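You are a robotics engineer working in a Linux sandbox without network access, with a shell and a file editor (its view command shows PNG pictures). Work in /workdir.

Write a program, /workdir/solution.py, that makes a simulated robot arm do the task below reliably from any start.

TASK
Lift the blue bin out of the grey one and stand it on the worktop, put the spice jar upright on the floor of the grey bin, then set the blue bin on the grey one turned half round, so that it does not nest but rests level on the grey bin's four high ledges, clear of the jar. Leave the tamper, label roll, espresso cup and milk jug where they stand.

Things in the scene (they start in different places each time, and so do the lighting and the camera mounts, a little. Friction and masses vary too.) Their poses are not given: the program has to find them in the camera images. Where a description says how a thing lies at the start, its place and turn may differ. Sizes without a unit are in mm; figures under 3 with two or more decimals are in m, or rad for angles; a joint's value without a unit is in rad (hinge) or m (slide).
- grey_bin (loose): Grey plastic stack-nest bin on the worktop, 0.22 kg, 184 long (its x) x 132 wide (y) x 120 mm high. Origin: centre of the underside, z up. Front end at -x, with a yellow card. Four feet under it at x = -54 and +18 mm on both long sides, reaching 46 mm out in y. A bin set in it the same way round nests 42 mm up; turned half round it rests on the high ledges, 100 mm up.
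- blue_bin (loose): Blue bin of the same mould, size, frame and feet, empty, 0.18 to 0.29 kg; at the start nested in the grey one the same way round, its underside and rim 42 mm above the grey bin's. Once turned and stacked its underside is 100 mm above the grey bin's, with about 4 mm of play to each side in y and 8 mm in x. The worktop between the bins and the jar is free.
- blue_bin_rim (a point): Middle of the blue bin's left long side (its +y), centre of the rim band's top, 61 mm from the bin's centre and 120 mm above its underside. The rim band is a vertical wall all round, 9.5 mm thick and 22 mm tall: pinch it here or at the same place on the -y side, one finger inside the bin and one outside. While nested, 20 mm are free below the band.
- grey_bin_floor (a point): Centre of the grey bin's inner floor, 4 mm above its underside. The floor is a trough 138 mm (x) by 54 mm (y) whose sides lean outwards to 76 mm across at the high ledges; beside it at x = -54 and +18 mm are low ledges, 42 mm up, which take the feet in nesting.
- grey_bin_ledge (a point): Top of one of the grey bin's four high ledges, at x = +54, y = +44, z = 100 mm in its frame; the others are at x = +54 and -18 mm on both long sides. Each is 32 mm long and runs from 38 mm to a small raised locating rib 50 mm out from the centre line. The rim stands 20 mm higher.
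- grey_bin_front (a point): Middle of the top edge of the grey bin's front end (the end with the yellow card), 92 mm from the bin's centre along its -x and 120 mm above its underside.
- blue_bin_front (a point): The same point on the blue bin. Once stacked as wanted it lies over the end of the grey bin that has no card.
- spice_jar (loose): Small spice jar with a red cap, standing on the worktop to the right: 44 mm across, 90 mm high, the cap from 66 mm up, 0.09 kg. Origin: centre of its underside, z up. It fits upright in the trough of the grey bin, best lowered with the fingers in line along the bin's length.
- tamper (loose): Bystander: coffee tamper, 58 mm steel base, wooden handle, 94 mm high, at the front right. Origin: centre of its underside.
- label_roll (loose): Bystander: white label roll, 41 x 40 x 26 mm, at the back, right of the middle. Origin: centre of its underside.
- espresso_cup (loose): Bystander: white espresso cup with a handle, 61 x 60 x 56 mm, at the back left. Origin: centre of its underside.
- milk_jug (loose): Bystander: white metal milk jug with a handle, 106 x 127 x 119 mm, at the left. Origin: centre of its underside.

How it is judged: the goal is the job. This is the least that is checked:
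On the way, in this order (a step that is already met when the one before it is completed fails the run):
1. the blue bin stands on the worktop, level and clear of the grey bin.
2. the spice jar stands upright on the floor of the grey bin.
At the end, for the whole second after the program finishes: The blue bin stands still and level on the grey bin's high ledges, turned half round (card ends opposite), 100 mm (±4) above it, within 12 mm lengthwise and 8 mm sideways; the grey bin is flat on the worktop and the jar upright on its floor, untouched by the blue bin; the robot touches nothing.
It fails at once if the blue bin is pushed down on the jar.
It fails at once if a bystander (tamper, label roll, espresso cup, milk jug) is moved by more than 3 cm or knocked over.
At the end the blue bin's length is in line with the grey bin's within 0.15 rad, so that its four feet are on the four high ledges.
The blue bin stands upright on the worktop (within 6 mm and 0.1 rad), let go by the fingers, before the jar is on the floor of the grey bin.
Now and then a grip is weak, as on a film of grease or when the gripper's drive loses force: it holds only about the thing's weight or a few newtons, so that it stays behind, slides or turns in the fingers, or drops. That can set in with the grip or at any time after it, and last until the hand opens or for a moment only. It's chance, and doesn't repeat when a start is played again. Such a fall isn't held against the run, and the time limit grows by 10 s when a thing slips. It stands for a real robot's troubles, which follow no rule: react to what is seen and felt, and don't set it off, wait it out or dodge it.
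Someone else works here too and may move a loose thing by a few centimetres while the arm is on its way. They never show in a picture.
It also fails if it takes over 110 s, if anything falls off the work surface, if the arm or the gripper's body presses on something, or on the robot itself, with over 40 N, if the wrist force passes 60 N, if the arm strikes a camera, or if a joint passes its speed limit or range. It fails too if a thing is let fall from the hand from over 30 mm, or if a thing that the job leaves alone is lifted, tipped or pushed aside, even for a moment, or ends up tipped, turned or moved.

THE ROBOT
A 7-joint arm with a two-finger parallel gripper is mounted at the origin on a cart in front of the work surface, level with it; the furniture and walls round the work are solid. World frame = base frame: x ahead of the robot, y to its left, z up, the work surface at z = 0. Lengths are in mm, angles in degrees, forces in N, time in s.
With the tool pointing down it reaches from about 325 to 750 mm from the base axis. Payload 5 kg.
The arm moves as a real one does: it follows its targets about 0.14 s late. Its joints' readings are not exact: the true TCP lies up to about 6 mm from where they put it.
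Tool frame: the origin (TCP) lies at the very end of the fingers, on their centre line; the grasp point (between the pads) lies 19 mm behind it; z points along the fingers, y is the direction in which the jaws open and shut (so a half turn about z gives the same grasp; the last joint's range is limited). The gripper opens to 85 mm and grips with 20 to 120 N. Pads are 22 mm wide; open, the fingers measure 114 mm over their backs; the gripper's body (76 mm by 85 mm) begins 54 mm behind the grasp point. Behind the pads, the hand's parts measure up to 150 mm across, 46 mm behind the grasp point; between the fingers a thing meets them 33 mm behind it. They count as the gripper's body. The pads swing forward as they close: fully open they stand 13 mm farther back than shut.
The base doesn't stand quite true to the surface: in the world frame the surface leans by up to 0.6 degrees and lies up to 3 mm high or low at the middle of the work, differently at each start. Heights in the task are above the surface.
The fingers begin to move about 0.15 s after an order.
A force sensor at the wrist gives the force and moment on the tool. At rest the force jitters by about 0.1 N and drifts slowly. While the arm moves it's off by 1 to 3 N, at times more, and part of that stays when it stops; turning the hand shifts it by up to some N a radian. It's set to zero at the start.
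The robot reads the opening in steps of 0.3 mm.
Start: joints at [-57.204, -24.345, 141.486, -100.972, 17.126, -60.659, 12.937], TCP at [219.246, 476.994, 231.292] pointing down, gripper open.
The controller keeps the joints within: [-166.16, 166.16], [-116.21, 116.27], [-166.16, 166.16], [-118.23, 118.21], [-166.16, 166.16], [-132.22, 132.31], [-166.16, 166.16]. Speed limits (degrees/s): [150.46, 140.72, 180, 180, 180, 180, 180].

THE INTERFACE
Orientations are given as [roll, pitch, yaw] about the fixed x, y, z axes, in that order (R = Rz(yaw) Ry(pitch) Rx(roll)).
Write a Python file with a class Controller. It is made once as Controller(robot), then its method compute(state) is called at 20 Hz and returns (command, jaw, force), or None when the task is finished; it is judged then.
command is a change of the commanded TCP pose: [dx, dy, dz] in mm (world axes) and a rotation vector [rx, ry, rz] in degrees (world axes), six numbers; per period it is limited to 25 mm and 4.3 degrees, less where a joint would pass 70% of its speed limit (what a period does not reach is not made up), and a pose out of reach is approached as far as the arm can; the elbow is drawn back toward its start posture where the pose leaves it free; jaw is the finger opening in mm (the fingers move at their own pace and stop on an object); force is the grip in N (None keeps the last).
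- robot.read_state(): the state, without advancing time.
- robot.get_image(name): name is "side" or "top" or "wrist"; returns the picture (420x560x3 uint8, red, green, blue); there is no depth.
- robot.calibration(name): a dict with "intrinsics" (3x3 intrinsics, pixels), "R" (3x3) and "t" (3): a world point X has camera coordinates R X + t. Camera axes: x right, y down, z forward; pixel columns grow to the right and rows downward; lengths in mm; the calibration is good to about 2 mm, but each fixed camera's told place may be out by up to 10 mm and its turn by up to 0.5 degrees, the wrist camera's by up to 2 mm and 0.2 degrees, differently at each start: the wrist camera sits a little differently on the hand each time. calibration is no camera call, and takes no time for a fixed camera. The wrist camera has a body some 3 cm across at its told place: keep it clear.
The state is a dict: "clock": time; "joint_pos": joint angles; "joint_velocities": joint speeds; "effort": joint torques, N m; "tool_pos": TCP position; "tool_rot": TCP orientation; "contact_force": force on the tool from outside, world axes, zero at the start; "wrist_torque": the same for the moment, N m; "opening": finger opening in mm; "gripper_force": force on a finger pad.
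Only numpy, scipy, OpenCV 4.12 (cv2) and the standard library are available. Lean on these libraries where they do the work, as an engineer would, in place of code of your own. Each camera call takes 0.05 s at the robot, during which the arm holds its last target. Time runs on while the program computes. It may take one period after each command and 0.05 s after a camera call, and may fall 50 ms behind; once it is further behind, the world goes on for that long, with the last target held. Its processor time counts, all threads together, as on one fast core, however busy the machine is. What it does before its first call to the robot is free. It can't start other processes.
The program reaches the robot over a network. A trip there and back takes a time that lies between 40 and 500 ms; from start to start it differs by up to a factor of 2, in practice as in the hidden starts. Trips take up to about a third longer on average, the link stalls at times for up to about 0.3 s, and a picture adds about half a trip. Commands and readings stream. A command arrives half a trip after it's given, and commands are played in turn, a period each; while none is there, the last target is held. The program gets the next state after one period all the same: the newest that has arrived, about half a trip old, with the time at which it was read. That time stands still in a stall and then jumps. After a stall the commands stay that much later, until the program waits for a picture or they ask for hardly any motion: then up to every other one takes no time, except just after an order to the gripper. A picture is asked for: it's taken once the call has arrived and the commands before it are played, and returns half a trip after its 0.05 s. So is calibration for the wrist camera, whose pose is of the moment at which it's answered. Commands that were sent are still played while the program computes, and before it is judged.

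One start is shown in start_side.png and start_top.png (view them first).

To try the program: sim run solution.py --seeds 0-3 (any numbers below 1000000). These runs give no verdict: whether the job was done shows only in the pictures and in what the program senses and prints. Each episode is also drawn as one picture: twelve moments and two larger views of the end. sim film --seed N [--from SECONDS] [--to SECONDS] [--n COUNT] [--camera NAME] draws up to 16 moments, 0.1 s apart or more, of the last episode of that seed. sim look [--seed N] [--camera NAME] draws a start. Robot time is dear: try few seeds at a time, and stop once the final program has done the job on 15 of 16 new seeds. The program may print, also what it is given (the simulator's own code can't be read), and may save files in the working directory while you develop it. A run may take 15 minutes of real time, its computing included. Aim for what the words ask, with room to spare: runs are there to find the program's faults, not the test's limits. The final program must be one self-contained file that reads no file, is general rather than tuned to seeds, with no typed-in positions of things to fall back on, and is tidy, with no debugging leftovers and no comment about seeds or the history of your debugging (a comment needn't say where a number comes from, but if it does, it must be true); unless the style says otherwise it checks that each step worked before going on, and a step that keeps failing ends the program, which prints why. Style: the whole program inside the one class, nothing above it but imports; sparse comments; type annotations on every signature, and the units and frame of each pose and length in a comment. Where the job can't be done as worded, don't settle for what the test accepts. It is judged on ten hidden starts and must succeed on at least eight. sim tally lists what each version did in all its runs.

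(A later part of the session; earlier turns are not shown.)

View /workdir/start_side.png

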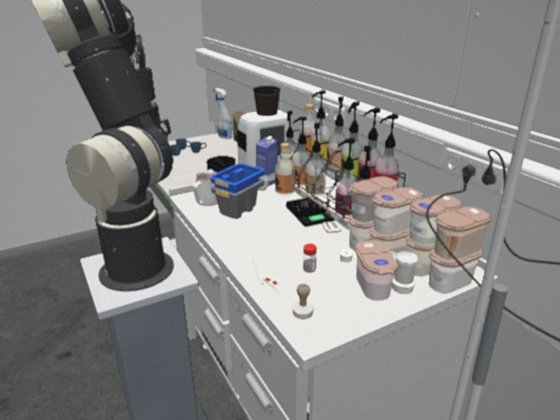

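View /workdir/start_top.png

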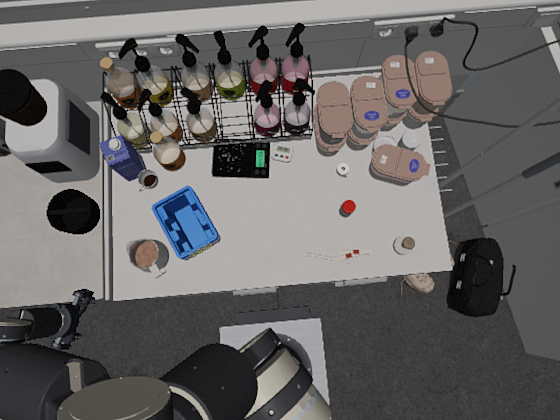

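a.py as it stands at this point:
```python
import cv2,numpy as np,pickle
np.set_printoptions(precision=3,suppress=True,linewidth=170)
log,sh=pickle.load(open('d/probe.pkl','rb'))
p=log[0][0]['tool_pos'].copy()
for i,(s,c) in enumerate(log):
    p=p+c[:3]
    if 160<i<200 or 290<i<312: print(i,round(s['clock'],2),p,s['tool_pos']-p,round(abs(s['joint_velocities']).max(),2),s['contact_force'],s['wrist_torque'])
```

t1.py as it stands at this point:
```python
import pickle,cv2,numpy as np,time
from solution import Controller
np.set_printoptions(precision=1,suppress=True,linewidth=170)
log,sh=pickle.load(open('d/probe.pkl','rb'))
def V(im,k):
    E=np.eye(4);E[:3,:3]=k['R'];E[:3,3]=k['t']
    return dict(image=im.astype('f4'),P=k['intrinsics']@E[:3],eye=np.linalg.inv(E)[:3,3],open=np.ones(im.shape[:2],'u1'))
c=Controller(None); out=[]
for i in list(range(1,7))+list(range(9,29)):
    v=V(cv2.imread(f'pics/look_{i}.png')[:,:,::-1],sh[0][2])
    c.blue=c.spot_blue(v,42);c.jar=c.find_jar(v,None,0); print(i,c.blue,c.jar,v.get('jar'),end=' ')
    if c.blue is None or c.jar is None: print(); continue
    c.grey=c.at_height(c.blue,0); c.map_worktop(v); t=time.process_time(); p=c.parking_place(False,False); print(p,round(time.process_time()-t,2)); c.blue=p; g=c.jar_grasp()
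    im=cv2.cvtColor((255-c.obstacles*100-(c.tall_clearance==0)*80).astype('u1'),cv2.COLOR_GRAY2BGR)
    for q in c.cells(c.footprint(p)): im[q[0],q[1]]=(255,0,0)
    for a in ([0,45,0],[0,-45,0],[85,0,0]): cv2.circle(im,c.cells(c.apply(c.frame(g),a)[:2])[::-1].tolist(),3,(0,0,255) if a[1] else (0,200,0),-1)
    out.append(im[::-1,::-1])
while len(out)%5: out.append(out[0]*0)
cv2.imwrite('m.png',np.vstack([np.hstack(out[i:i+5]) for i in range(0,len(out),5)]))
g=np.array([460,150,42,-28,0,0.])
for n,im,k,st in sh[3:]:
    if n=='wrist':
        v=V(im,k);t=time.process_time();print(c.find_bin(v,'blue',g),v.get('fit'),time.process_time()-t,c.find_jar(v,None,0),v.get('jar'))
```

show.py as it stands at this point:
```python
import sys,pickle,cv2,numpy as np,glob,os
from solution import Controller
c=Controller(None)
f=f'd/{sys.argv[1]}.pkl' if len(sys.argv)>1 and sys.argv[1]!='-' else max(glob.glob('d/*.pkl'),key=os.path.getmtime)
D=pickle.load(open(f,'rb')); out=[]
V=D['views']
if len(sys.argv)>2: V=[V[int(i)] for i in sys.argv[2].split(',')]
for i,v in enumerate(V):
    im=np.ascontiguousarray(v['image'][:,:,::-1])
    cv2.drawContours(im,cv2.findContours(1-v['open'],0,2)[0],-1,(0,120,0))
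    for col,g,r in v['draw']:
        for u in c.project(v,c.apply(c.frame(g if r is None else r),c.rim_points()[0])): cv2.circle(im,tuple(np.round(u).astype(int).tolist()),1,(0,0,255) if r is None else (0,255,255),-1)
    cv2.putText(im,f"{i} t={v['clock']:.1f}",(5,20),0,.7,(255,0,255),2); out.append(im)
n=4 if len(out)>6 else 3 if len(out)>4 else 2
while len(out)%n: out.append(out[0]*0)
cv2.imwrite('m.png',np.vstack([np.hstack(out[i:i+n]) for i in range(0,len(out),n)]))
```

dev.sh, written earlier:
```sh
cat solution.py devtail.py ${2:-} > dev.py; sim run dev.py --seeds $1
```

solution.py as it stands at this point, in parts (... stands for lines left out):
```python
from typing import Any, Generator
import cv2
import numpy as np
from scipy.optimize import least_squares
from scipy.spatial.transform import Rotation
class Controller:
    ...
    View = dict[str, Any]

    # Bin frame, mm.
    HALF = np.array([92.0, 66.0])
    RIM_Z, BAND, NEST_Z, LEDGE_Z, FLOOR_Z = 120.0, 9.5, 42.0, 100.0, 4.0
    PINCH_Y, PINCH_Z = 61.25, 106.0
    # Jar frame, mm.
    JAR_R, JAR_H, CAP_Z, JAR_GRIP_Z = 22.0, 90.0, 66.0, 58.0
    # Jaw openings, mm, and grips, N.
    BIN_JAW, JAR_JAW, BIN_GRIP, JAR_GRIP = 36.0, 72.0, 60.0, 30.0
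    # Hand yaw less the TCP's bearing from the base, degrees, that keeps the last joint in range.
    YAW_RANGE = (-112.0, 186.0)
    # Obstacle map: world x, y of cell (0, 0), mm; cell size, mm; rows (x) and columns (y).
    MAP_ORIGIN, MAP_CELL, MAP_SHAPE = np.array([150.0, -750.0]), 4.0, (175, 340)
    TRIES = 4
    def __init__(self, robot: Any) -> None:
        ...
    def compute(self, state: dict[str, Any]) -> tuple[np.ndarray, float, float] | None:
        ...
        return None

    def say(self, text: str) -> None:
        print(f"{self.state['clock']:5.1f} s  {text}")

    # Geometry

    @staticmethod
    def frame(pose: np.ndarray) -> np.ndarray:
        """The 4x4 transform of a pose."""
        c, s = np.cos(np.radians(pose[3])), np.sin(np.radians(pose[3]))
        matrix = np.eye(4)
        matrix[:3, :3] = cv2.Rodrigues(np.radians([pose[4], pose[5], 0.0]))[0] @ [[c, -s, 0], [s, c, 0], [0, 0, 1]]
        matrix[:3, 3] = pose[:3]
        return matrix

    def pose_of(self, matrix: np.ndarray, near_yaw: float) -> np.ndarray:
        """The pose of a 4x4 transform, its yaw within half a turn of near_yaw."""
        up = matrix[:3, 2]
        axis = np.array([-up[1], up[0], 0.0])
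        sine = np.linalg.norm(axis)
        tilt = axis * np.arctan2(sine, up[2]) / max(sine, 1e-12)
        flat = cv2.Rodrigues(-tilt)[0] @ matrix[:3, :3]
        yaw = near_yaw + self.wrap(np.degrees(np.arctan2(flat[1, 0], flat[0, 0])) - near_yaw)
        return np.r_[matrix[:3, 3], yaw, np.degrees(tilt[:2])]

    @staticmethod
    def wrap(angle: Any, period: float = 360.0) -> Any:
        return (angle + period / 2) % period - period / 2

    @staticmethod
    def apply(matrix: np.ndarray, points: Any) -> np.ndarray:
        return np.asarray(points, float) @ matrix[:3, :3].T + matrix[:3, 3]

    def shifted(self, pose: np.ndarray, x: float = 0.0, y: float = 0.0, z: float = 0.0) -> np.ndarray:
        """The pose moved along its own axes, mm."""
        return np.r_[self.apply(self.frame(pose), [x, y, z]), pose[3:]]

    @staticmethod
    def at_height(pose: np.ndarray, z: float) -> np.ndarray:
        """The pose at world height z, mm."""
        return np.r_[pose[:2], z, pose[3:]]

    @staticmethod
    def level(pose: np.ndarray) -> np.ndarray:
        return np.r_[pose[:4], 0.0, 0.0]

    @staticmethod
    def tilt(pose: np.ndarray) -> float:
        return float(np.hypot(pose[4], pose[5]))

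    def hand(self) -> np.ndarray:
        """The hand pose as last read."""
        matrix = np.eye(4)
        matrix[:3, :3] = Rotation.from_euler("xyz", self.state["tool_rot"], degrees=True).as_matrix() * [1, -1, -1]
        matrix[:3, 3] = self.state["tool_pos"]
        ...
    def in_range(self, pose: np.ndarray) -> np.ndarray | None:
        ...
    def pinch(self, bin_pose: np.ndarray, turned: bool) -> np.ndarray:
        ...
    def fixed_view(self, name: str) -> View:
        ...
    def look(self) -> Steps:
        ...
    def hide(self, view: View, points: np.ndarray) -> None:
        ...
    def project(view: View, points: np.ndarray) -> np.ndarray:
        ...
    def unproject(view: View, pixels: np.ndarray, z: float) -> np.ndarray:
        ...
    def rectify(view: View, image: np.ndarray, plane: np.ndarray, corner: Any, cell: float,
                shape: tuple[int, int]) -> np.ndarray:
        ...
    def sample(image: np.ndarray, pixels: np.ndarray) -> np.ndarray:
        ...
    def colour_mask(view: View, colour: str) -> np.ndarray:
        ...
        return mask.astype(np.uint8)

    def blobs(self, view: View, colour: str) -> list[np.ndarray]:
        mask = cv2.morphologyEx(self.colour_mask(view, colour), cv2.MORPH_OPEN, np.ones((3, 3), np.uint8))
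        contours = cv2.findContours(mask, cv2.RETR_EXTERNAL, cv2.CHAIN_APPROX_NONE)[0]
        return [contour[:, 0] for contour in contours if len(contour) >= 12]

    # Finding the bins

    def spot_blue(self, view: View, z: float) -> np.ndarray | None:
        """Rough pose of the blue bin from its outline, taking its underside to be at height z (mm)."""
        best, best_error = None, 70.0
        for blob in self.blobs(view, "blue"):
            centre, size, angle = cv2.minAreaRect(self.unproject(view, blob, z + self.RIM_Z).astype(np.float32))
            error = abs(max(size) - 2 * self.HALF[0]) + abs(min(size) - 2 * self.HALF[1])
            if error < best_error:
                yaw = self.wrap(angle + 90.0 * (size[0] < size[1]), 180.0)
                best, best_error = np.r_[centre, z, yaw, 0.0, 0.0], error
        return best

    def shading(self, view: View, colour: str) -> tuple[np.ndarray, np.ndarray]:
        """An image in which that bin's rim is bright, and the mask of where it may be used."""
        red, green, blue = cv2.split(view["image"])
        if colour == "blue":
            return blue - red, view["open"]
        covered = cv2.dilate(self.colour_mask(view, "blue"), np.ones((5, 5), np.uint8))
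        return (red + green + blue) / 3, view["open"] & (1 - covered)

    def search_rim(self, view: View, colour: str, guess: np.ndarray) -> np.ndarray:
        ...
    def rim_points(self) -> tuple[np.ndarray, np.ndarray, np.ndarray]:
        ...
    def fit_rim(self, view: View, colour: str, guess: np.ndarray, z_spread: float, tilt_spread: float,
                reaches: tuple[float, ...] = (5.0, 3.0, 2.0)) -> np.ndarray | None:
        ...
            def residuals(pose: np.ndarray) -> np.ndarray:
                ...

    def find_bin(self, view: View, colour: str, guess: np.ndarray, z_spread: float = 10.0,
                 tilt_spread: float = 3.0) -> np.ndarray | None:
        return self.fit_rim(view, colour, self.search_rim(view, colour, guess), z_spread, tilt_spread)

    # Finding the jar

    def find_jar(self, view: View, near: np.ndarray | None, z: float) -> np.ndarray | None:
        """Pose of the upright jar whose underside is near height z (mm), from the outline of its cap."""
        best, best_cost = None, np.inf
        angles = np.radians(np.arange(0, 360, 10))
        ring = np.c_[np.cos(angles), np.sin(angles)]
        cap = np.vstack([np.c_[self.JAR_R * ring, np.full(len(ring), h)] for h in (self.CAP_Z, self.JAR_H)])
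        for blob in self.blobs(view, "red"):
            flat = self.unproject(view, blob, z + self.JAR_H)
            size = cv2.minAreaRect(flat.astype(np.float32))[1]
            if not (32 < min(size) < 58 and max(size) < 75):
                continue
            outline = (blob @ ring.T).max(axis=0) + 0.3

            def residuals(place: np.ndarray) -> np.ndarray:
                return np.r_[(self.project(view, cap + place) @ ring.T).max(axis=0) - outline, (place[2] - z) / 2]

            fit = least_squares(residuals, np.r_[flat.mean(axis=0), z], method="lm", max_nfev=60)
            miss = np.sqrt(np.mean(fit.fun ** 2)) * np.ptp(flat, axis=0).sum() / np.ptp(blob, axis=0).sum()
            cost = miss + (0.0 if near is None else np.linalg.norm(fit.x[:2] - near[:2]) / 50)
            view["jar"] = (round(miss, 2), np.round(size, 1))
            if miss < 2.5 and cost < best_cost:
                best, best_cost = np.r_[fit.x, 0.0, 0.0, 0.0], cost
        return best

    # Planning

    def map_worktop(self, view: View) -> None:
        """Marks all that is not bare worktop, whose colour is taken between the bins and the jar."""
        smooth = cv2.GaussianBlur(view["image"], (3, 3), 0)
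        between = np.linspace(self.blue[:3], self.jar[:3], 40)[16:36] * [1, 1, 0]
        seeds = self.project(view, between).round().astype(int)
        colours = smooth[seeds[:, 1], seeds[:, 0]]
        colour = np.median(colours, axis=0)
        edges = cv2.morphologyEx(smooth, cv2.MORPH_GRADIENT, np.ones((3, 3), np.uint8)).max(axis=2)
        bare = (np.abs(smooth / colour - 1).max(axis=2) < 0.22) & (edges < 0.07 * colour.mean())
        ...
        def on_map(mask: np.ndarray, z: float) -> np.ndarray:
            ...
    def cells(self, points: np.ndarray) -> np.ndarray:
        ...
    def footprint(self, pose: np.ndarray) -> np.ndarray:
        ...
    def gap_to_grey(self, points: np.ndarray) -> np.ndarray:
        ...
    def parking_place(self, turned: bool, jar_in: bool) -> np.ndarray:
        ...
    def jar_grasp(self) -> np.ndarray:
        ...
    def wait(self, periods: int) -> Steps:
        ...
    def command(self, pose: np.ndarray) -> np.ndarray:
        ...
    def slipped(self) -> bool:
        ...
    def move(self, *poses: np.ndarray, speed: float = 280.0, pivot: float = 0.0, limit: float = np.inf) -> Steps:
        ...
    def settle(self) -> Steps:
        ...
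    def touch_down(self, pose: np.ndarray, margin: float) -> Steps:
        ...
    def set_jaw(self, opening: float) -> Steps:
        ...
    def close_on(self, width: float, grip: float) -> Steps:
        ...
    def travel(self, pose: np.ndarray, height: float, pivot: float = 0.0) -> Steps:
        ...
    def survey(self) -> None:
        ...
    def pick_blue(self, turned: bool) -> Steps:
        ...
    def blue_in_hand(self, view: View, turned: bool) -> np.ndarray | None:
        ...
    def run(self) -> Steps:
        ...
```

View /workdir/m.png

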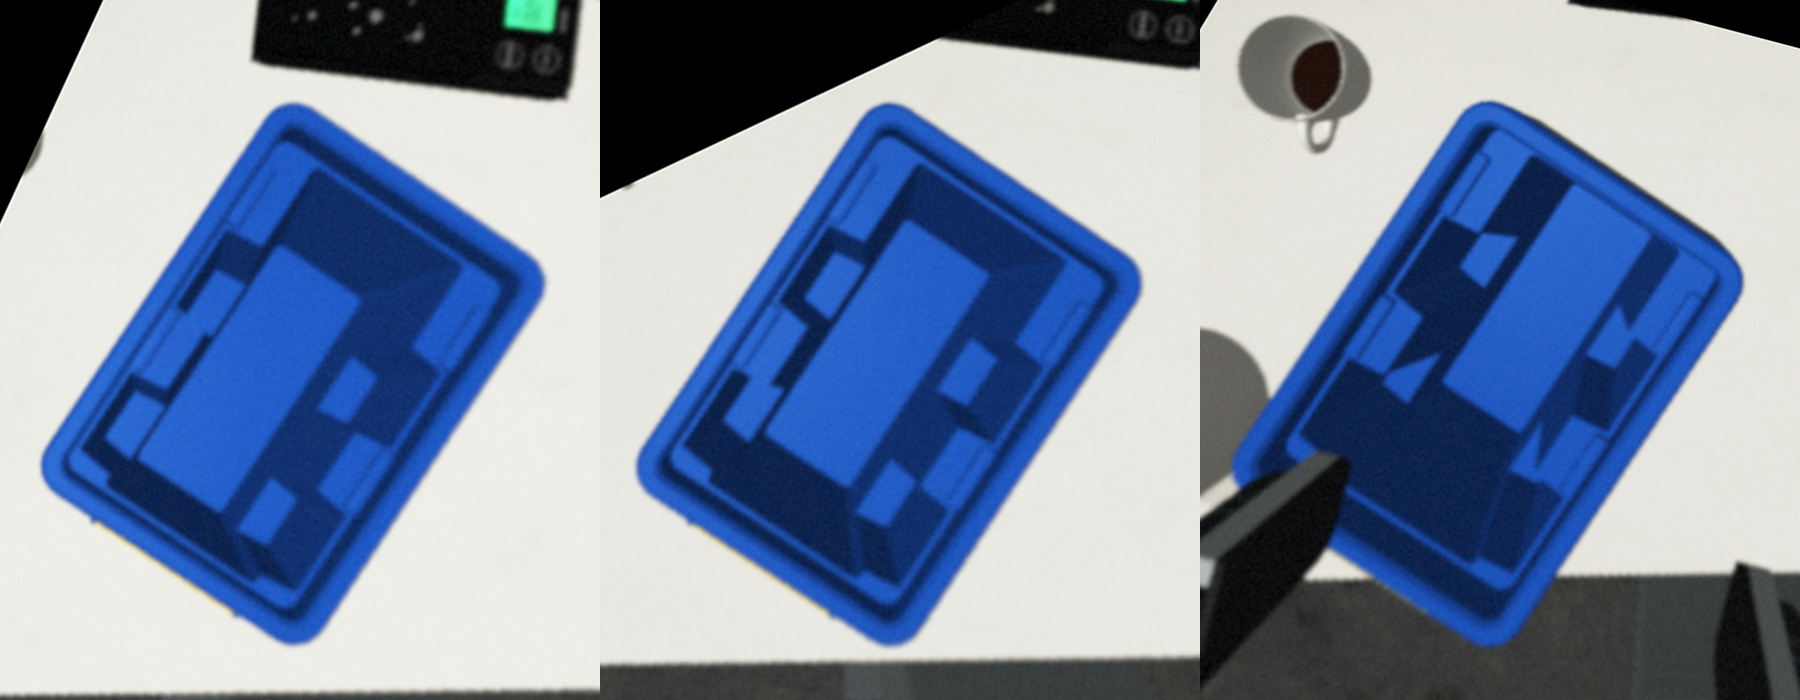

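```bash
cd /workdir; cat > a.py <<'E'
import cv2,numpy as np
out=[]
for i in (1,9,18,23,20,26):
    im=cv2.imread(f'pics/look_{i}.png').astype(int); r=cv2.blur((im[...,2]-np.maximum(im[...,0],im[...,1])).astype('f4'),(7,7))
    y,x=np.unravel_index(r[140:290,300:450].argmax(),(150,150)); y+=140;x+=300
    r2=r.copy(); r2[y-15:y+15,x-15:x+15]=0; yy,xx=np.unravel_index(r2.argmax(),r2.shape)
    print(i,im[y,x][::-1],r[y,x],'other',r2.max(),xx,yy,im[yy,xx][::-1])
    out.append(cv2.resize(im[y-20:y+20,x-20:x+20].astype('u1'),None,fx=7,fy=7,interpolation=0))
cv2.imwrite('m.png',np.hstack(out))
E
python3 a.py
```

View /workdir/m.png

```text
1 [169  39  32] 133.7347 other 77.4898 306 83 [92 19 18]
9 [154  62  61] 93.30612 other 46.061226 301 79 [76 29 30]
18 [158  64  62] 95.87755 other 43.877552 309 83 [75 31 34]
23 [151  71  67] 80.18367 other 70.34694 281 79 [119  31  28]
20 [149  58  56] 92.61224 other 49.122448 300 75 [75 25 24]
26 [180  39  32] 143.10204 other 101.081635 297 81 [117  21  27]
```

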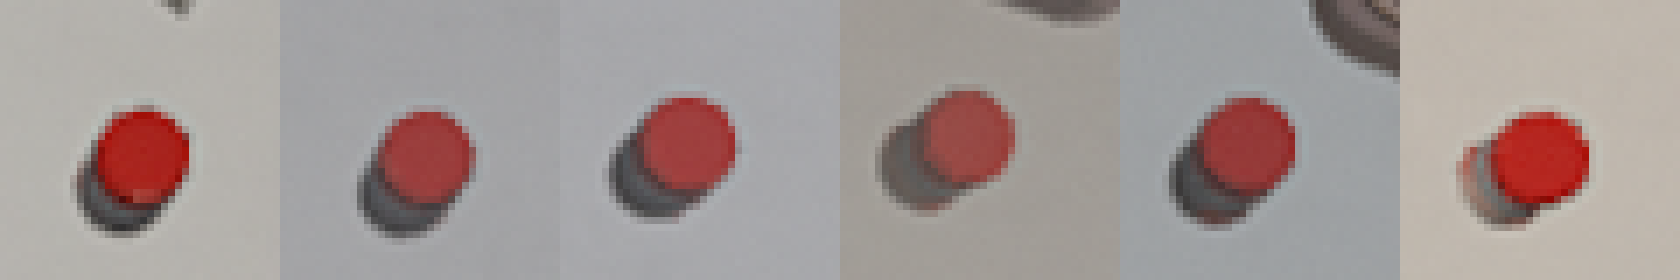

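```bash
cd /workdir; cat > ed.py <<'E'
import re
def sub(a,b,new,f='solution.py'):
    s=open(f).read(); i=s.index(a); j=s.index(b,i) if b else len(s); open(f,'w').write(s[:i]+new+s[j:])
def rep(a,b,f='solution.py'):
    s=open(f).read(); assert s.count(a)==1,(a,s.count(a)); open(f,'w').write(s.replace(a,b))
E
python3 - <<'E'
from ed import *
sub("    @staticmethod\n    def colour_mask","    # Finding the bins",'''    @staticmethod
    def blue_mask(view: View) -> np.ndarray:
        red, green, blue = cv2.split(cv2.GaussianBlur(view["image"], (3, 3), 0))
        return ((blue - red > 0.3 * blue + 6) & (green - red > 0.2 * (blue - red)) & (blue > green)).astype(np.uint8)

    @staticmethod
    def outlines(mask: np.ndarray) -> list[np.ndarray]:
        mask = cv2.morphologyEx(mask.astype(np.uint8), cv2.MORPH_OPEN, np.ones((3, 3), np.uint8))
        contours = cv2.findContours(mask, cv2.RETR_EXTERNAL, cv2.CHAIN_APPROX_NONE)[0]
        return [contour[:, 0] for contour in contours if len(contour) >= 16]

    def red_outlines(self, view: View, share: float) -> list[np.ndarray]:
        """Outlines of red patches, each cut at that share of its own full redness."""
        red, green, blue = cv2.split(view["image"])
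        redness = cv2.GaussianBlur(red - np.maximum(green, blue) - np.abs(green - blue), (3, 3), 0.6)
        found = []
        for rough in self.outlines((redness > 20) & (redness > 0.25 * red)):
            patch = cv2.fillPoly(np.zeros(redness.shape, np.uint8), [rough], 1) > 0
            full = np.percentile(redness[patch], 80)
            parts = self.outlines(patch & (redness > share * full))
            if full > 40 and parts:
                found.append(max(parts, key=len))
        return found

''')
rep('self.blobs(view, "blue")','self.outlines(self.blue_mask(view))')
rep('self.colour_mask(view, "blue")','self.blue_mask(view)')
sub("    def find_jar","    # Planning",'''    def find_jar(self, view: View, near: np.ndarray | None, z: float) -> np.ndarray | None:
        """Pose of the upright jar whose underside is near height z (mm), from the top of its cap."""
        best, best_cost = None, np.inf
        angles = np.radians(np.arange(0, 360, 10))
        ring = np.c_[np.cos(angles), np.sin(angles)]
        top = np.c_[self.JAR_R * ring, np.full(len(ring), self.JAR_H)]
        for outline in self.red_outlines(view, 0.5):
            flat = self.unproject(view, outline, z + self.JAR_H)
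            size = cv2.minAreaRect(flat.astype(np.float32))[1]
            start = np.r_[flat.mean(axis=0), z]
            if not (34 < min(size) < 56 and max(size) < 68) or np.linalg.norm(start[:2]) > self.REACH:
                continue
            # Only the directions in which the cap's side cannot stick out.
            upper, lower = ((self.project(view, top + start - [0, 0, h]) @ ring.T).max(axis=0) for h in (0, 10))
            directions = ring[lower - upper < max(0.3, np.median(lower - upper) + 0.3)]
            extent = (outline @ directions.T).max(axis=0) + 0.2

            def residuals(place: np.ndarray) -> np.ndarray:
                misses = (self.project(view, top + place) @ directions.T).max(axis=0) - extent
                return np.r_[misses, (place[2] - z) / 4]

            fit = least_squares(residuals, start, method="lm", max_nfev=60)
            miss = np.sqrt(np.mean(fit.fun ** 2))
            cost = miss + (0.0 if near is None else np.linalg.norm(fit.x[:2] - near[:2]) / 50)
            view["jar"] = (round(miss, 2), np.round(size, 1))
            if miss < 1.2 and cost < best_cost:
                best, best_cost = np.r_[fit.x, 0.0, 0.0, 0.0], cost
        return best

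''')
rep("    TRIES = 4\n","    REACH = 750.0  # from the base axis, mm\n    TRIES = 4\n")
E
python3 t1.py
```

View /workdir/m.png

```text
1 [455.6 157.4  42.  -34.3   0.    0. ] [ 540.7 -217.2   -0.8    0.     0.     0. ] (np.float64(0.56), array([37.1, 38.3])) [436. -48.   0. -30.   0.   0.] 0.05
2 [559.5 332.   42.   16.1   0.    0. ] [ 502.4 -363.2   -0.7    0.     0.     0. ] (np.float64(0.49), array([36.8, 38.1])) [496.  96.   0. -15.   0.   0.] 0.09
3 [524.9 227.5  42.  -13.5   0.    0. ] [ 556.  -267.8   -0.6    0.     0.     0. ] (np.float64(0.52), array([37.2, 38.5])) [460.   0.   0. -30.   0.   0.] 0.06
4 [527.1  82.7  42.    6.5   0.    0. ] [ 536.8 -313.3   -0.7    0.     0.     0. ] (np.float64(0.58), array([37. , 38.4])) [ 496. -132.    0.  -90.    0.    0.] 0.04
5 [489.1  98.1  42.  -34.8   0.    0. ] [ 601.7 -204.1   -0.5    0.     0.     0. ] (np.float64(0.41), array([37.4, 39. ])) [ 460. -144.    0. -105.    0.    0.] 0.05
6 [513.3 267.6  42.  -10.9   0.    0. ] [ 435.6 -323.3   -0.9    0.     0.     0. ] (np.float64(0.63), array([36.5, 37.4])) [460.  60.   0. -15.   0.   0.] 0.07
9 [548.4 264.6  42.   -4.6   0.    0. ] [ 568.3 -250.6   -0.8    0.     0.     0. ] (np.float64(0.59), array([34.1, 38.6])) [472.  60.   0. -15.   0.   0.] 0.07
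10 [463.2 202.1  42.  -30.7   0.    0. ] [ 543.1 -239.6   -0.5    0.     0.     0. ] (np.float64(0.39), array([37.1, 38.4])) [484. -36.   0. -30.   0.   0.] 0.05
11 [462.4 274.3  42.   38.2   0.    0. ] [ 448.9 -254.8   -0.9    0.     0.     0. ] (np.float64(0.59), array([36.9, 37. ])) [496.   0.   0. -90.   0.   0.] 0.07
12 [533.6 153.6  42.   23.2   0.    0. ] [ 357.  -393.3   -0.8    0.     0.     0. ] (np.float64(0.6), array([39.5, 35.9])) [ 484. -156.    0. -105.    0.    0.] 0.06
13 [521.  187.2  42.   -0.5   0.    0. ] [ 534.6 -279.8   -0.8    0.     0.     0. ] (np.float64(0.62), array([37.4, 34.8])) [484. -36.   0. -30.   0.   0.] 0.05
14 [409.1 261.1  42.  -21.4   0.    0. ] [ 371.5 -377.3   -0.8    0.     0.     0. ] (np.float64(0.57), array([39.9, 36.1])) [448.  24.   0. -15.   0.   0.] 0.08
15 [461.7 292.2  42.    4.5   0.    0. ] [ 588.7 -240.8   -0.7    0.     0.     0. ] (np.float64(0.52), array([37.6, 35.3])) [460.  48.   0. -30.   0.   0.] 0.07
16 [526.9 144.9  42.  -14.7   0.    0. ] [ 566.5 -357.6   -0.4    0.     0.     0. ] (np.float64(0.38), array([37.2, 38.9])) [ 496. -108.    0.  -90.    0.    0.] 0.06
17 [491.  212.8  42.   14.2   0.    0. ] [ 525.4 -253.3   -0.7    0.     0.     0. ] (np.float64(0.54), array([37.3, 37.8])) [484. -48.   0. -75.   0.   0.] 0.06
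18 [532.8 292.4  42.  -31.4   0.    0. ] [ 477.5 -310.2   -0.5    0.     0.     0. ] (np.float64(0.35), array([36.7, 37.9])) [460.  96.   0. -30.   0.   0.] 0.08
19 [521.  176.   42.   -4.4   0.    0. ] [ 498.9 -180.6   -1.     0.     0.     0. ] (np.float64(0.64), array([36.9, 37.7])) [460. -12.   0. -15.   0.   0.] 0.05
20 [540.7 200.6  42.    4.7   0.    0. ] [ 555.5 -314.    -0.6    0.     0.     0. ] (np.float64(0.45), array([37.1, 38.5])) [460. -36.   0. -30.   0.   0.] 0.06
21 [488.  207.9  42.   -7.8   0.    0. ] [ 355.7 -424.4   -0.8    0.     0.     0. ] (np.float64(0.61), array([36. , 36.7])) [496. -36.   0. -90.   0.   0.] 0.07
22 [513.1 256.4  42.  -20.3   0.    0. ] [ 529.3 -181.4   -0.9    0.     0.     0. ] (np.float64(0.62), array([37.3, 34.7])) [460.  48.   0. -15.   0.   0.] 0.07
23 [545.5 223.9  42.   15.2   0.    0. ] [ 502.1 -368.7   -0.6    0.     0.     0. ] (np.float64(0.44), array([36.8, 38.1])) [508. -24.   0. -75.   0.   0.] 0.07
24 [506.8 237.2  42.  -18.9   0.    0. ] [ 446.1 -355.    -0.7    0.     0.     0. ] (np.float64(0.6), array([36. , 37.8])) [448.  36.   0. -15.   0.   0.] 0.07
25 [546.2 177.4  42.   27.9   0.    0. ] None None 
26 [499.5 180.9  42.  -30.    0.    0. ] [ 440.2 -325.9   -0.8    0.     0.     0. ] (np.float64(0.53), array([40. , 36.9])) [508. -72.   0. -45.   0.   0.] 0.05
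27 [484.3 202.6  42.  -12.4   0.    0. ] [ 563.2 -347.2   -0.5    0.     0.     0. ] (np.float64(0.44), array([36.9, 41. ])) [460. -24.   0. -30.   0.   0.] 0.07
28 [527.   95.1  42.    0.6   0.    0. ] [ 386.7 -393.7   -0.7    0.     0.     0. ] (np.float64(0.53), array([37. , 36.3])) [ 508. -144.    0.  -90.    0.    0.] 0.06
[451.8 164.9  43.2 -33.5   1.   -0.9] (260, 228, 222, 104) 0.023395910999999714 None None
[450.5 165.1  44.2 -33.5   0.3   0. ] (260, 255, 227, 104) 0.024494640999999984 None None
[451.  164.3  44.9 -33.5   0.6   0.6] (260, 241, 228, 72) 0.02212337100000017 None None
[453.4 165.4  45.4 -33.3   0.8  -0.3] (260, 166, 165, 87) 0.021643341000000316 None None
None None 0.013742335999999966 [ 544.1 -216.7  -10.     0.     0.     0. ] (np.float64(0.77), array([40.5, 41.9]))
[451.7 163.3  44.5 -33.7   0.1   0.5] (130, 113, 112, 52) 0.021958350999999876 [ 543.  -212.9   -4.4    0.     0.     0. ] (np.float64(0.77), array([42.6, 42.6]))
```

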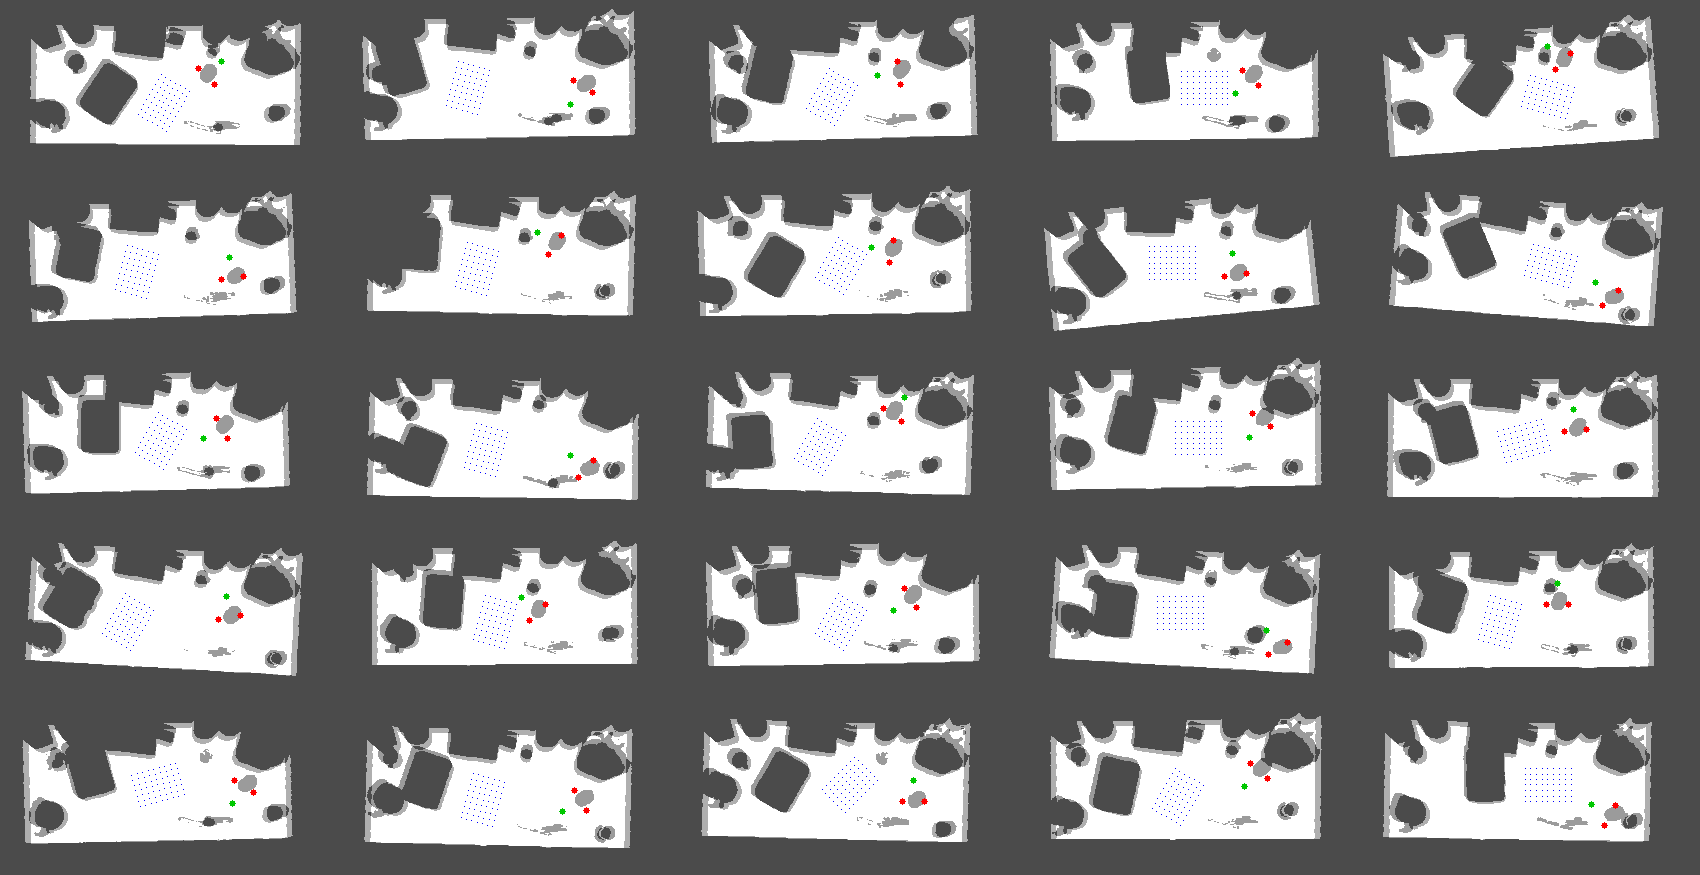

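```bash
cd /workdir; sed -i 's/34 < min(size)/28 < min(size)/; s/top = np.c_\[self.JAR_R \* ring/top = np.c_[self.CAP_TOP_R * ring/; s/JAR_R, JAR_H, CAP_Z, JAR_GRIP_Z = 22.0, 90.0, 66.0, 58.0/JAR_R, JAR_H, CAP_TOP_R, JAR_GRIP_Z = 22.0, 90.0, 21.0, 58.0/' solution.py; bash dev.sh 0; python3 show.py
```

View /workdir/m.png

```text
seed 0: ran (11.77 s)
  peaks (forces smoothed over 0.04 s; joint_speed as a share of its limit): {'wrist_N': 19.96, 'joint_speed': 0.29}
  printed:
    tag 21781068_657
      0.1 s  [455.6 157.4  42.  -34.3   0.    0. ] [ 541.6 -217.7    0.     0.     0.     0. ]
      3.0 s  blue [451.2 162.3  42.4 -33.5   0.    0.4] (219, 186, 157, 38)
      4.2 s  blue [450.2 163.4  42.4 -33.3   0.    0.3] (182, 149, 132, 28)
      6.4 s  closed 12.3 58.7
      6.4 s  park [436.  -48.    0.4 -30.    0.    0. ]
      7.1 s  in hand [   1.6  -57.  -104.5   -0.2    1.5   -0.2] (144, 122, 106, 29)
      8.4 s  in hand [   1.9  -56.9 -108.2    0.     2.5   -0.4] (155, 137, 110, 29)
     10.4 s  blue None (260, 79, 78, 1)
    Traceback (most recent call last):
      File "/workdir/dev.py", line 680, in compute
        try: r=super().compute(st)
               ~~~~~~~~~~~~~~~^^^^
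      File "/workdir/dev.py", line 51, in compute
        return next(self.steps), self.jaw, self.grip
               ~~~~^^^^^^^^^^^^
      File "/workdir/dev.py", line 614, in run
        grasp = self.jar_grasp()
      File "/workdir/dev.py", line 424, in jar_grasp
        blue = self.footprint(self.blue)
      File "/workdir/dev.py", line 385, in footprint
        return self.apply(self.frame(pose), grid * np.r_[self.HALF, 0])[:, :2]
                          ~~~~~~~~~~^^^^^^
      File "/workdir/dev.py", line 66, in frame
        c, s = np.cos(np.radians(pose[3])), np.sin(np.radians(pose[3]))
                                 ~~~~^^^
    TypeError: 'NoneType' object is not subscriptable
seed 0 drawn, picture: /workdir/pics/film_2_0.png
1 run
```

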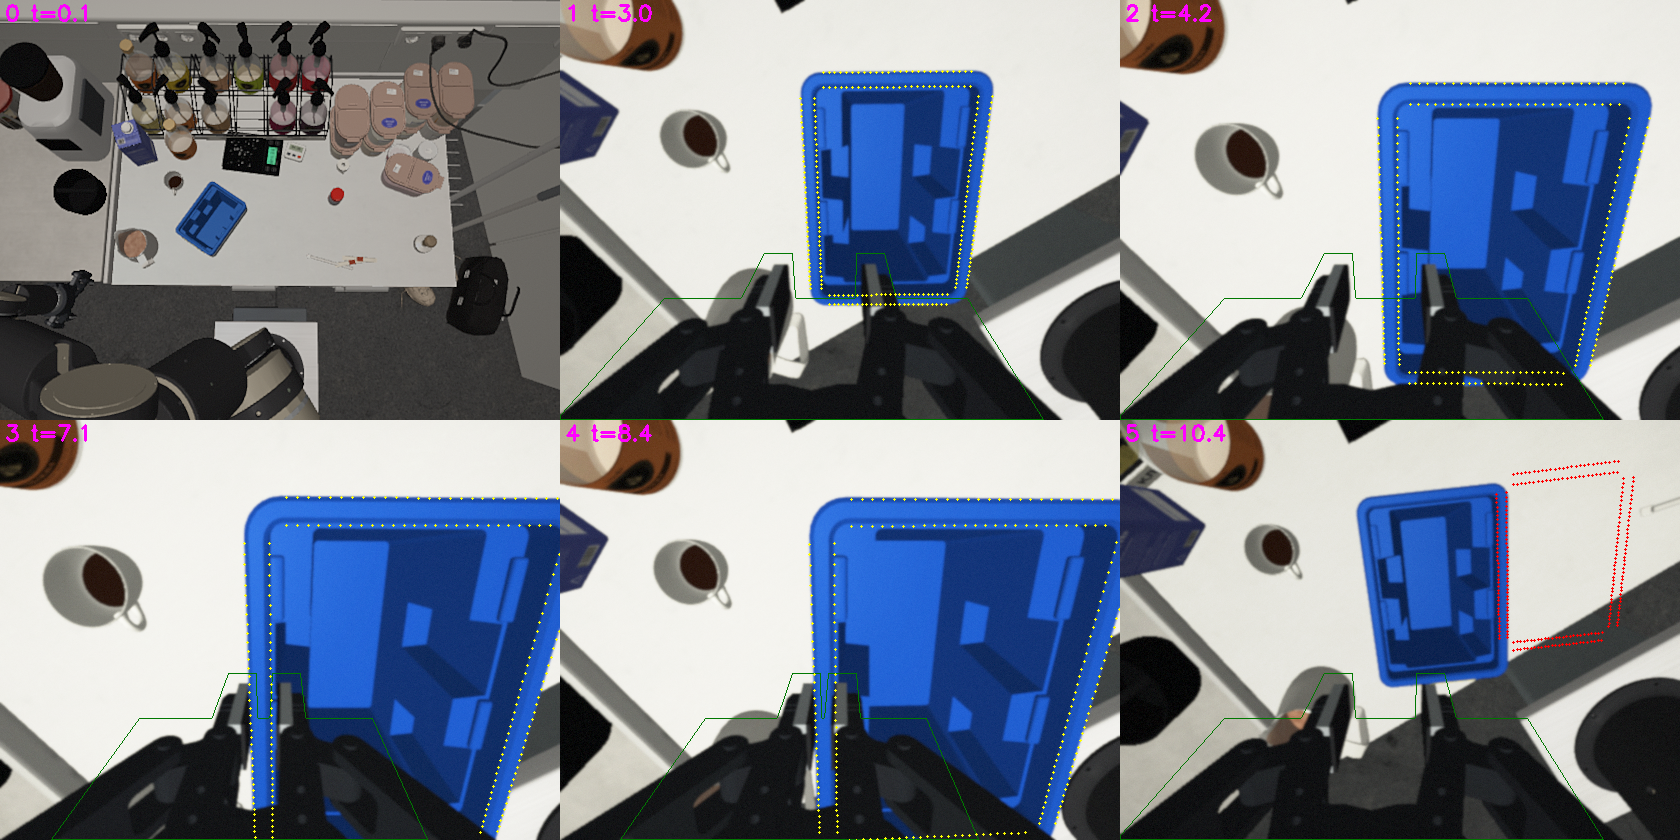

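```bash
cd /workdir; cat > lg.py <<'E'
import sys,pickle,numpy as np,glob,os
np.set_printoptions(precision=2,suppress=True,linewidth=190)
f=f'd/{sys.argv[1]}.pkl' if sys.argv[1]!='-' else max(glob.glob('d/*.pkl'),key=os.path.getmtime)
D=pickle.load(open(f,'rb'))
for s,t,j in D['log'][::int(sys.argv[4]) if len(sys.argv)>4 else 1]:
    if float(sys.argv[2])<=s['clock']<=float(sys.argv[3]): print(f"{s['clock']:.2f}",t[:4].round(1),s['tool_pos'].round(1),s['contact_force'].round(1),s['wrist_torque'],j,round(s['opening'],1),round(s['gripper_force'],1))
E
python3 lg.py - 4.9 8.6
python3 - <<'E'
import pickle,glob,os,cv2,numpy as np
D=pickle.load(open(max(glob.glob('d/*.pkl'),key=os.path.getmtime),'rb'))
cv2.imwrite('m.png',cv2.resize(D['views'][3]['image'][50:340,200:,::-1],None,fx=4,fy=4,interpolation=cv2.INTER_CUBIC))
E
```

View /workdir/m.png

```text
4.90 [484.  214.5 149.8 -33.4] [485.  214.3 170.2] [ 3.7 -6.   0.5] [-0.2  -0.12 -0.07] 36.0 36.0 0.0
4.95 [483.9 214.5 148.9 -33.4] [484.8 214.3 167. ] [ 3.5 -5.3  0. ] [-0.18 -0.1  -0.06] 36.0 36.0 0.0
4.98 [483.9 214.6 148.4 -33.3] [484.7 214.2 164.7] [ 4.  -5.6  0.4] [-0.21 -0.12 -0.06] 36.0 36.0 0.0
5.04 [483.9 214.6 148.4 -33.3] [484.4 214.1 160.6] [ 3.  -6.2 -0.6] [-0.2  -0.13 -0.05] 36.0 36.0 0.0
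5.09 [483.9 214.6 148.4 -33.3] [484.2 213.9 157.3] [ 2.7 -5.4 -1. ] [-0.21 -0.12 -0.06] 36.0 36.0 0.0
5.14 [483.9 214.6 148.4 -33.3] [484.1 213.7 154.5] [ 1.7 -6.2 -1.9] [-0.19 -0.11 -0.06] 36.0 36.0 0.0
5.19 [483.9 214.6 148.4 -33.3] [484.  213.7 152.2] [ 2.7 -6.7 -0.4] [-0.2  -0.09 -0.05] 36.0 36.0 0.0
5.24 [483.9 214.6 148.4 -33.3] [483.9 213.7 150.4] [ 3.3 -6.3  0.2] [-0.2  -0.11 -0.06] 36.0 36.0 0.0
5.29 [483.9 214.6 148.4 -33.3] [483.9 213.9 149.3] [ 3.4 -6.  -0.3] [-0.19 -0.13 -0.05] 36.0 36.0 0.0
5.33 [483.9 214.6 148.4 -33.3] [483.9 214.1 148.8] [ 3.3 -5.7 -0.3] [-0.19 -0.12 -0.05] 36.0 36.0 0.0
5.39 [483.9 214.6 148.4 -33.3] [483.7 214.6 148.5] [ 2.9 -5.1 -0.3] [-0.19 -0.11 -0.05] 36.0 36.0 0.0
5.44 [483.9 214.6 148.4 -33.3] [483.7 214.8 148.5] [ 2.9 -5.4  0.2] [-0.19 -0.11 -0.05] 36.0 36.0 0.0
5.49 [483.9 214.6 148.4 -33.3] [483.8 215.  148.7] [ 3.3 -5.8  0.3] [-0.2  -0.12 -0.06] 36.0 36.0 0.0
5.51 [483.9 214.6 148.4 -33.3] [483.9 215.  148.7] [ 3.1 -5.8  0.1] [-0.2  -0.11 -0.07] 36.0 36.0 0.0
5.57 [483.9 214.6 148.4 -33.3] [483.9 215.2 148.9] [ 3.  -5.8  0.1] [-0.19 -0.12 -0.05] 36.0 36.0 0.0
5.63 [483.9 214.6 148.4 -33.3] [483.9 215.3 149. ] [ 3.  -5.5  0. ] [-0.19 -0.11 -0.06] 0.0 36.0 0.0
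5.68 [483.9 214.6 148.4 -33.3] [483.9 215.3 149. ] [ 3.4 -5.5  0.2] [-0.2  -0.1  -0.06] 0.0 36.0 0.0
5.73 [483.9 214.6 148.4 -33.3] [483.9 215.2 148.9] [ 3.4 -5.7  0.4] [-0.2  -0.12 -0.06] 0.0 36.0 0.0
5.78 [483.9 214.6 148.4 -33.3] [483.9 215.1 148.9] [ 3.2 -5.9  0.1] [-0.19 -0.12 -0.07] 0.0 36.0 0.0
5.85 [483.9 214.6 148.4 -33.3] [483.9 214.9 148.7] [ 3.2 -5.6 -0.2] [-0.18 -0.11 -0.06] 0.0 36.0 0.0
5.89 [483.9 214.6 148.4 -33.3] [483.9 214.9 148.7] [ 3.  -5.7  0.1] [-0.18 -0.1  -0.06] 0.0 36.0 0.0
5.94 [483.9 214.6 148.4 -33.3] [483.9 214.8 148.6] [ 3.3 -5.5 -0.2] [-0.19 -0.11 -0.06] 0.0 36.0 0.0
5.98 [483.9 214.6 148.4 -33.3] [483.9 214.8 148.6] [ 3.1 -5.5 -0.1] [-0.19 -0.12 -0.05] 0.0 36.0 0.0
6.04 [483.9 214.6 148.4 -33.3] [483.9 214.8 148.6] [ 3.3 -5.6 -0.1] [-0.19 -0.12 -0.06] 0.0 31.2 0.0
6.09 [483.9 214.6 148.4 -33.3] [483.9 214.8 148.6] [ 3.4 -5.6 -0.2] [-0.19 -0.12 -0.06] 0.0 24.0 0.0
6.14 [483.9 214.6 148.4 -33.3] [483.9 214.7 148.7] [ 2.3 -6.4  0.4] [-0.35  0.01 -0.05] 0.0 16.5 0.4
6.17 [483.9 214.6 148.4 -33.3] [484.  214.7 148.8] [ 1.7 -4.4 27.9] [-0.33  0.41  0.16] 0.0 13.1 58.5
6.22 [483.9 214.6 148.4 -33.3] [484.1 214.6 148.9] [ 1.5 -6.6 17.4] [-0.68  0.47  0.08] 0.0 12.3 58.5
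6.30 [483.9 214.6 148.4 -33.3] [484.1 214.6 149.1] [ 2.3 -8.3 10.9] [-1.06  0.31  0.08] 0.0 12.3 58.5
6.33 [483.9 214.6 148.4 -33.3] [484.1 214.5 149. ] [ 2.4 -8.1 11.9] [-1.01  0.32  0.08] 0.0 12.3 58.5
6.37 [483.9 214.6 148.4 -33.3] [484.1 214.5 149. ] [ 2.2 -7.8 13. ] [-0.98  0.36  0.07] 0.0 12.3 58.7
6.44 [483.9 214.6 148.4 -33.3] [484.1 214.6 149. ] [ 2.1 -7.3 13.8] [-0.94  0.4   0.08] 0.0 12.3 58.9
6.47 [483.9 214.6 148.4 -33.3] [484.2 214.6 149. ] [ 2.  -7.1 14.4] [-0.92  0.41  0.08] 0.0 12.3 58.9
6.53 [483.9 214.6 148.4 -33.3] [484.2 214.6 149. ] [ 2.  -7.4 14.5] [-0.91  0.41  0.08] 0.0 12.3 59.0
6.58 [483.9 214.6 148.4 -33.3] [484.2 214.6 149. ] [ 2.2 -7.3 14.5] [-0.91  0.42  0.07] 0.0 12.3 59.0
6.64 [483.9 214.6 148.4 -33.3] [484.2 214.6 149. ] [ 2.2 -7.5 14.4] [-0.93  0.39  0.08] 0.0 12.3 59.0
6.69 [483.9 214.6 148.4 -33.3] [484.2 214.6 149. ] [ 2.1 -7.3 14.3] [-0.93  0.38  0.08] 0.0 12.3 59.0
6.72 [483.9 214.6 149.4 -33.3] [484.1 214.6 149. ] [ 2.3 -7.5 14.2] [-0.93  0.39  0.07] 0.0 12.3 59.0
7.12 [483.9 214.6 151.5 -33.3] [484.1 214.6 149. ] [ 2.2 -7.8 12.7] [-0.96  0.35  0.08] 0.0 12.3 58.6
7.18 [483.9 214.6 154.6 -33.3] [484.1 214.6 149. ] [ 1.9 -7.3 12.8] [-0.94  0.39  0.08] 0.0 12.3 58.6
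7.23 [483.9 214.6 158.7 -33.3] [484.1 214.6 149. ] [ 2.  -7.2 12.8] [-0.9   0.41  0.09] 0.0 12.3 58.6
7.28 [483.9 214.6 163.9 -33.3] [484.1 214.6 149. ] [ 2.  -7.1 12.8] [-0.9   0.43  0.08] 0.0 12.3 58.6
7.33 [483.9 214.6 170.1 -33.3] [484.1 214.5 149.1] [ 1.6 -6.9 12.1] [-0.85  0.47  0.08] 0.0 12.3 58.5
7.38 [483.9 214.6 177.3 -33.3] [484.2 214.4 149.1] [ 2.  -6.9  8. ] [-0.82  0.47  0.01] 0.0 12.0 58.5
7.42 [483.9 214.6 184.6 -33.3] [484.2 214.2 149.4] [ 2.2 -6.4  2.3] [-0.73  0.25 -0.03] 0.0 12.0 58.6
7.48 [483.9 214.6 191.8 -33.3] [483.5 213.1 150.9] [ 3.2 -6.2 -1.4] [-0.52 -0.05  0.01] 0.0 11.7 58.6
7.53 [483.9 214.6 199.  -33.3] [483.3 212.7 153.5] [ 3.1 -5.9 -3.1] [-0.33 -0.14 -0.03] 0.0 11.2 58.8
7.58 [483.9 214.6 206.3 -33.3] [483.6 212.8 156.4] [ 4.  -4.8 -5. ] [-0.06 -0.23 -0.05] 0.0 10.9 59.1
7.63 [483.9 214.6 213.5 -33.3] [483.9 213.2 161.8] [ 2.8 -5.6 -3.8] [-0.12 -0.18 -0.05] 0.0 10.6 59.1
7.69 [483.9 214.6 213.5 -33.3] [484.  213.6 168.8] [ 2.2 -4.8 -2.4] [ 0.   -0.14 -0.08] 0.0 8.1 73.2
7.70 [483.9 214.6 213.5 -33.3] [484.  213.6 169.9] [ 2.8 -4.2 -5. ] [ 0.24 -0.24 -0.05] 0.0 8.1 73.1
7.78 [483.9 214.6 213.5 -33.3] [484.1 214.5 182. ] [ 3.8 -4.4 -3. ] [-0.05 -0.21 -0.05] 0.0 8.1 72.5
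7.83 [483.9 214.6 213.5 -33.3] [484.1 215.  188.3] [ 3.7 -4.5 -3.2] [-0.05 -0.19 -0.07] 0.0 8.1 72.5
7.88 [483.9 214.6 213.5 -33.3] [484.1 215.5 197.2] [ 3.6 -4.6 -1.3] [-0.1  -0.25 -0.07] 0.0 8.1 72.4
7.93 [483.9 214.6 213.5 -33.3] [484.1 215.8 204.6] [ 3.1 -3.7 -1.1] [-0.17 -0.28 -0.04] 0.0 8.1 72.4
7.98 [483.9 214.6 213.5 -33.3] [484.3 216.4 210.8] [ 1.8 -6.1 -1.2] [-0.08 -0.17 -0.08] 0.0 8.1 72.5
8.03 [483.9 214.6 213.5 -33.3] [484.6 217.4 214.5] [ 3.2 -5.7 -1.7] [-0.06 -0.24 -0.07] 36.0 8.1 72.5
8.43 [483.9 214.6 213.5 -33.3] [483.8 213.8 212.3] [ 2.8 -6.  -2.3] [-0.06 -0.21 -0.05] 36.0 8.1 72.5
8.48 [483.9 214.6 213.5 -33.3] [483.9 213.9 212.6] [ 3.  -5.7 -2.1] [-0.06 -0.2  -0.05] 36.0 8.1 72.5
8.51 [483.9 214.6 213.5 -33.3] [483.9 214.  212.8] [ 3.  -5.  -2.5] [-0.05 -0.19 -0.05] 36.0 8.1 72.5
8.59 [483.9 214.6 213.5 -33.3] [484.  214.3 213.4] [ 3.2 -5.5 -2.6] [-0.06 -0.19 -0.06] 36.0 8.1 72.5
```

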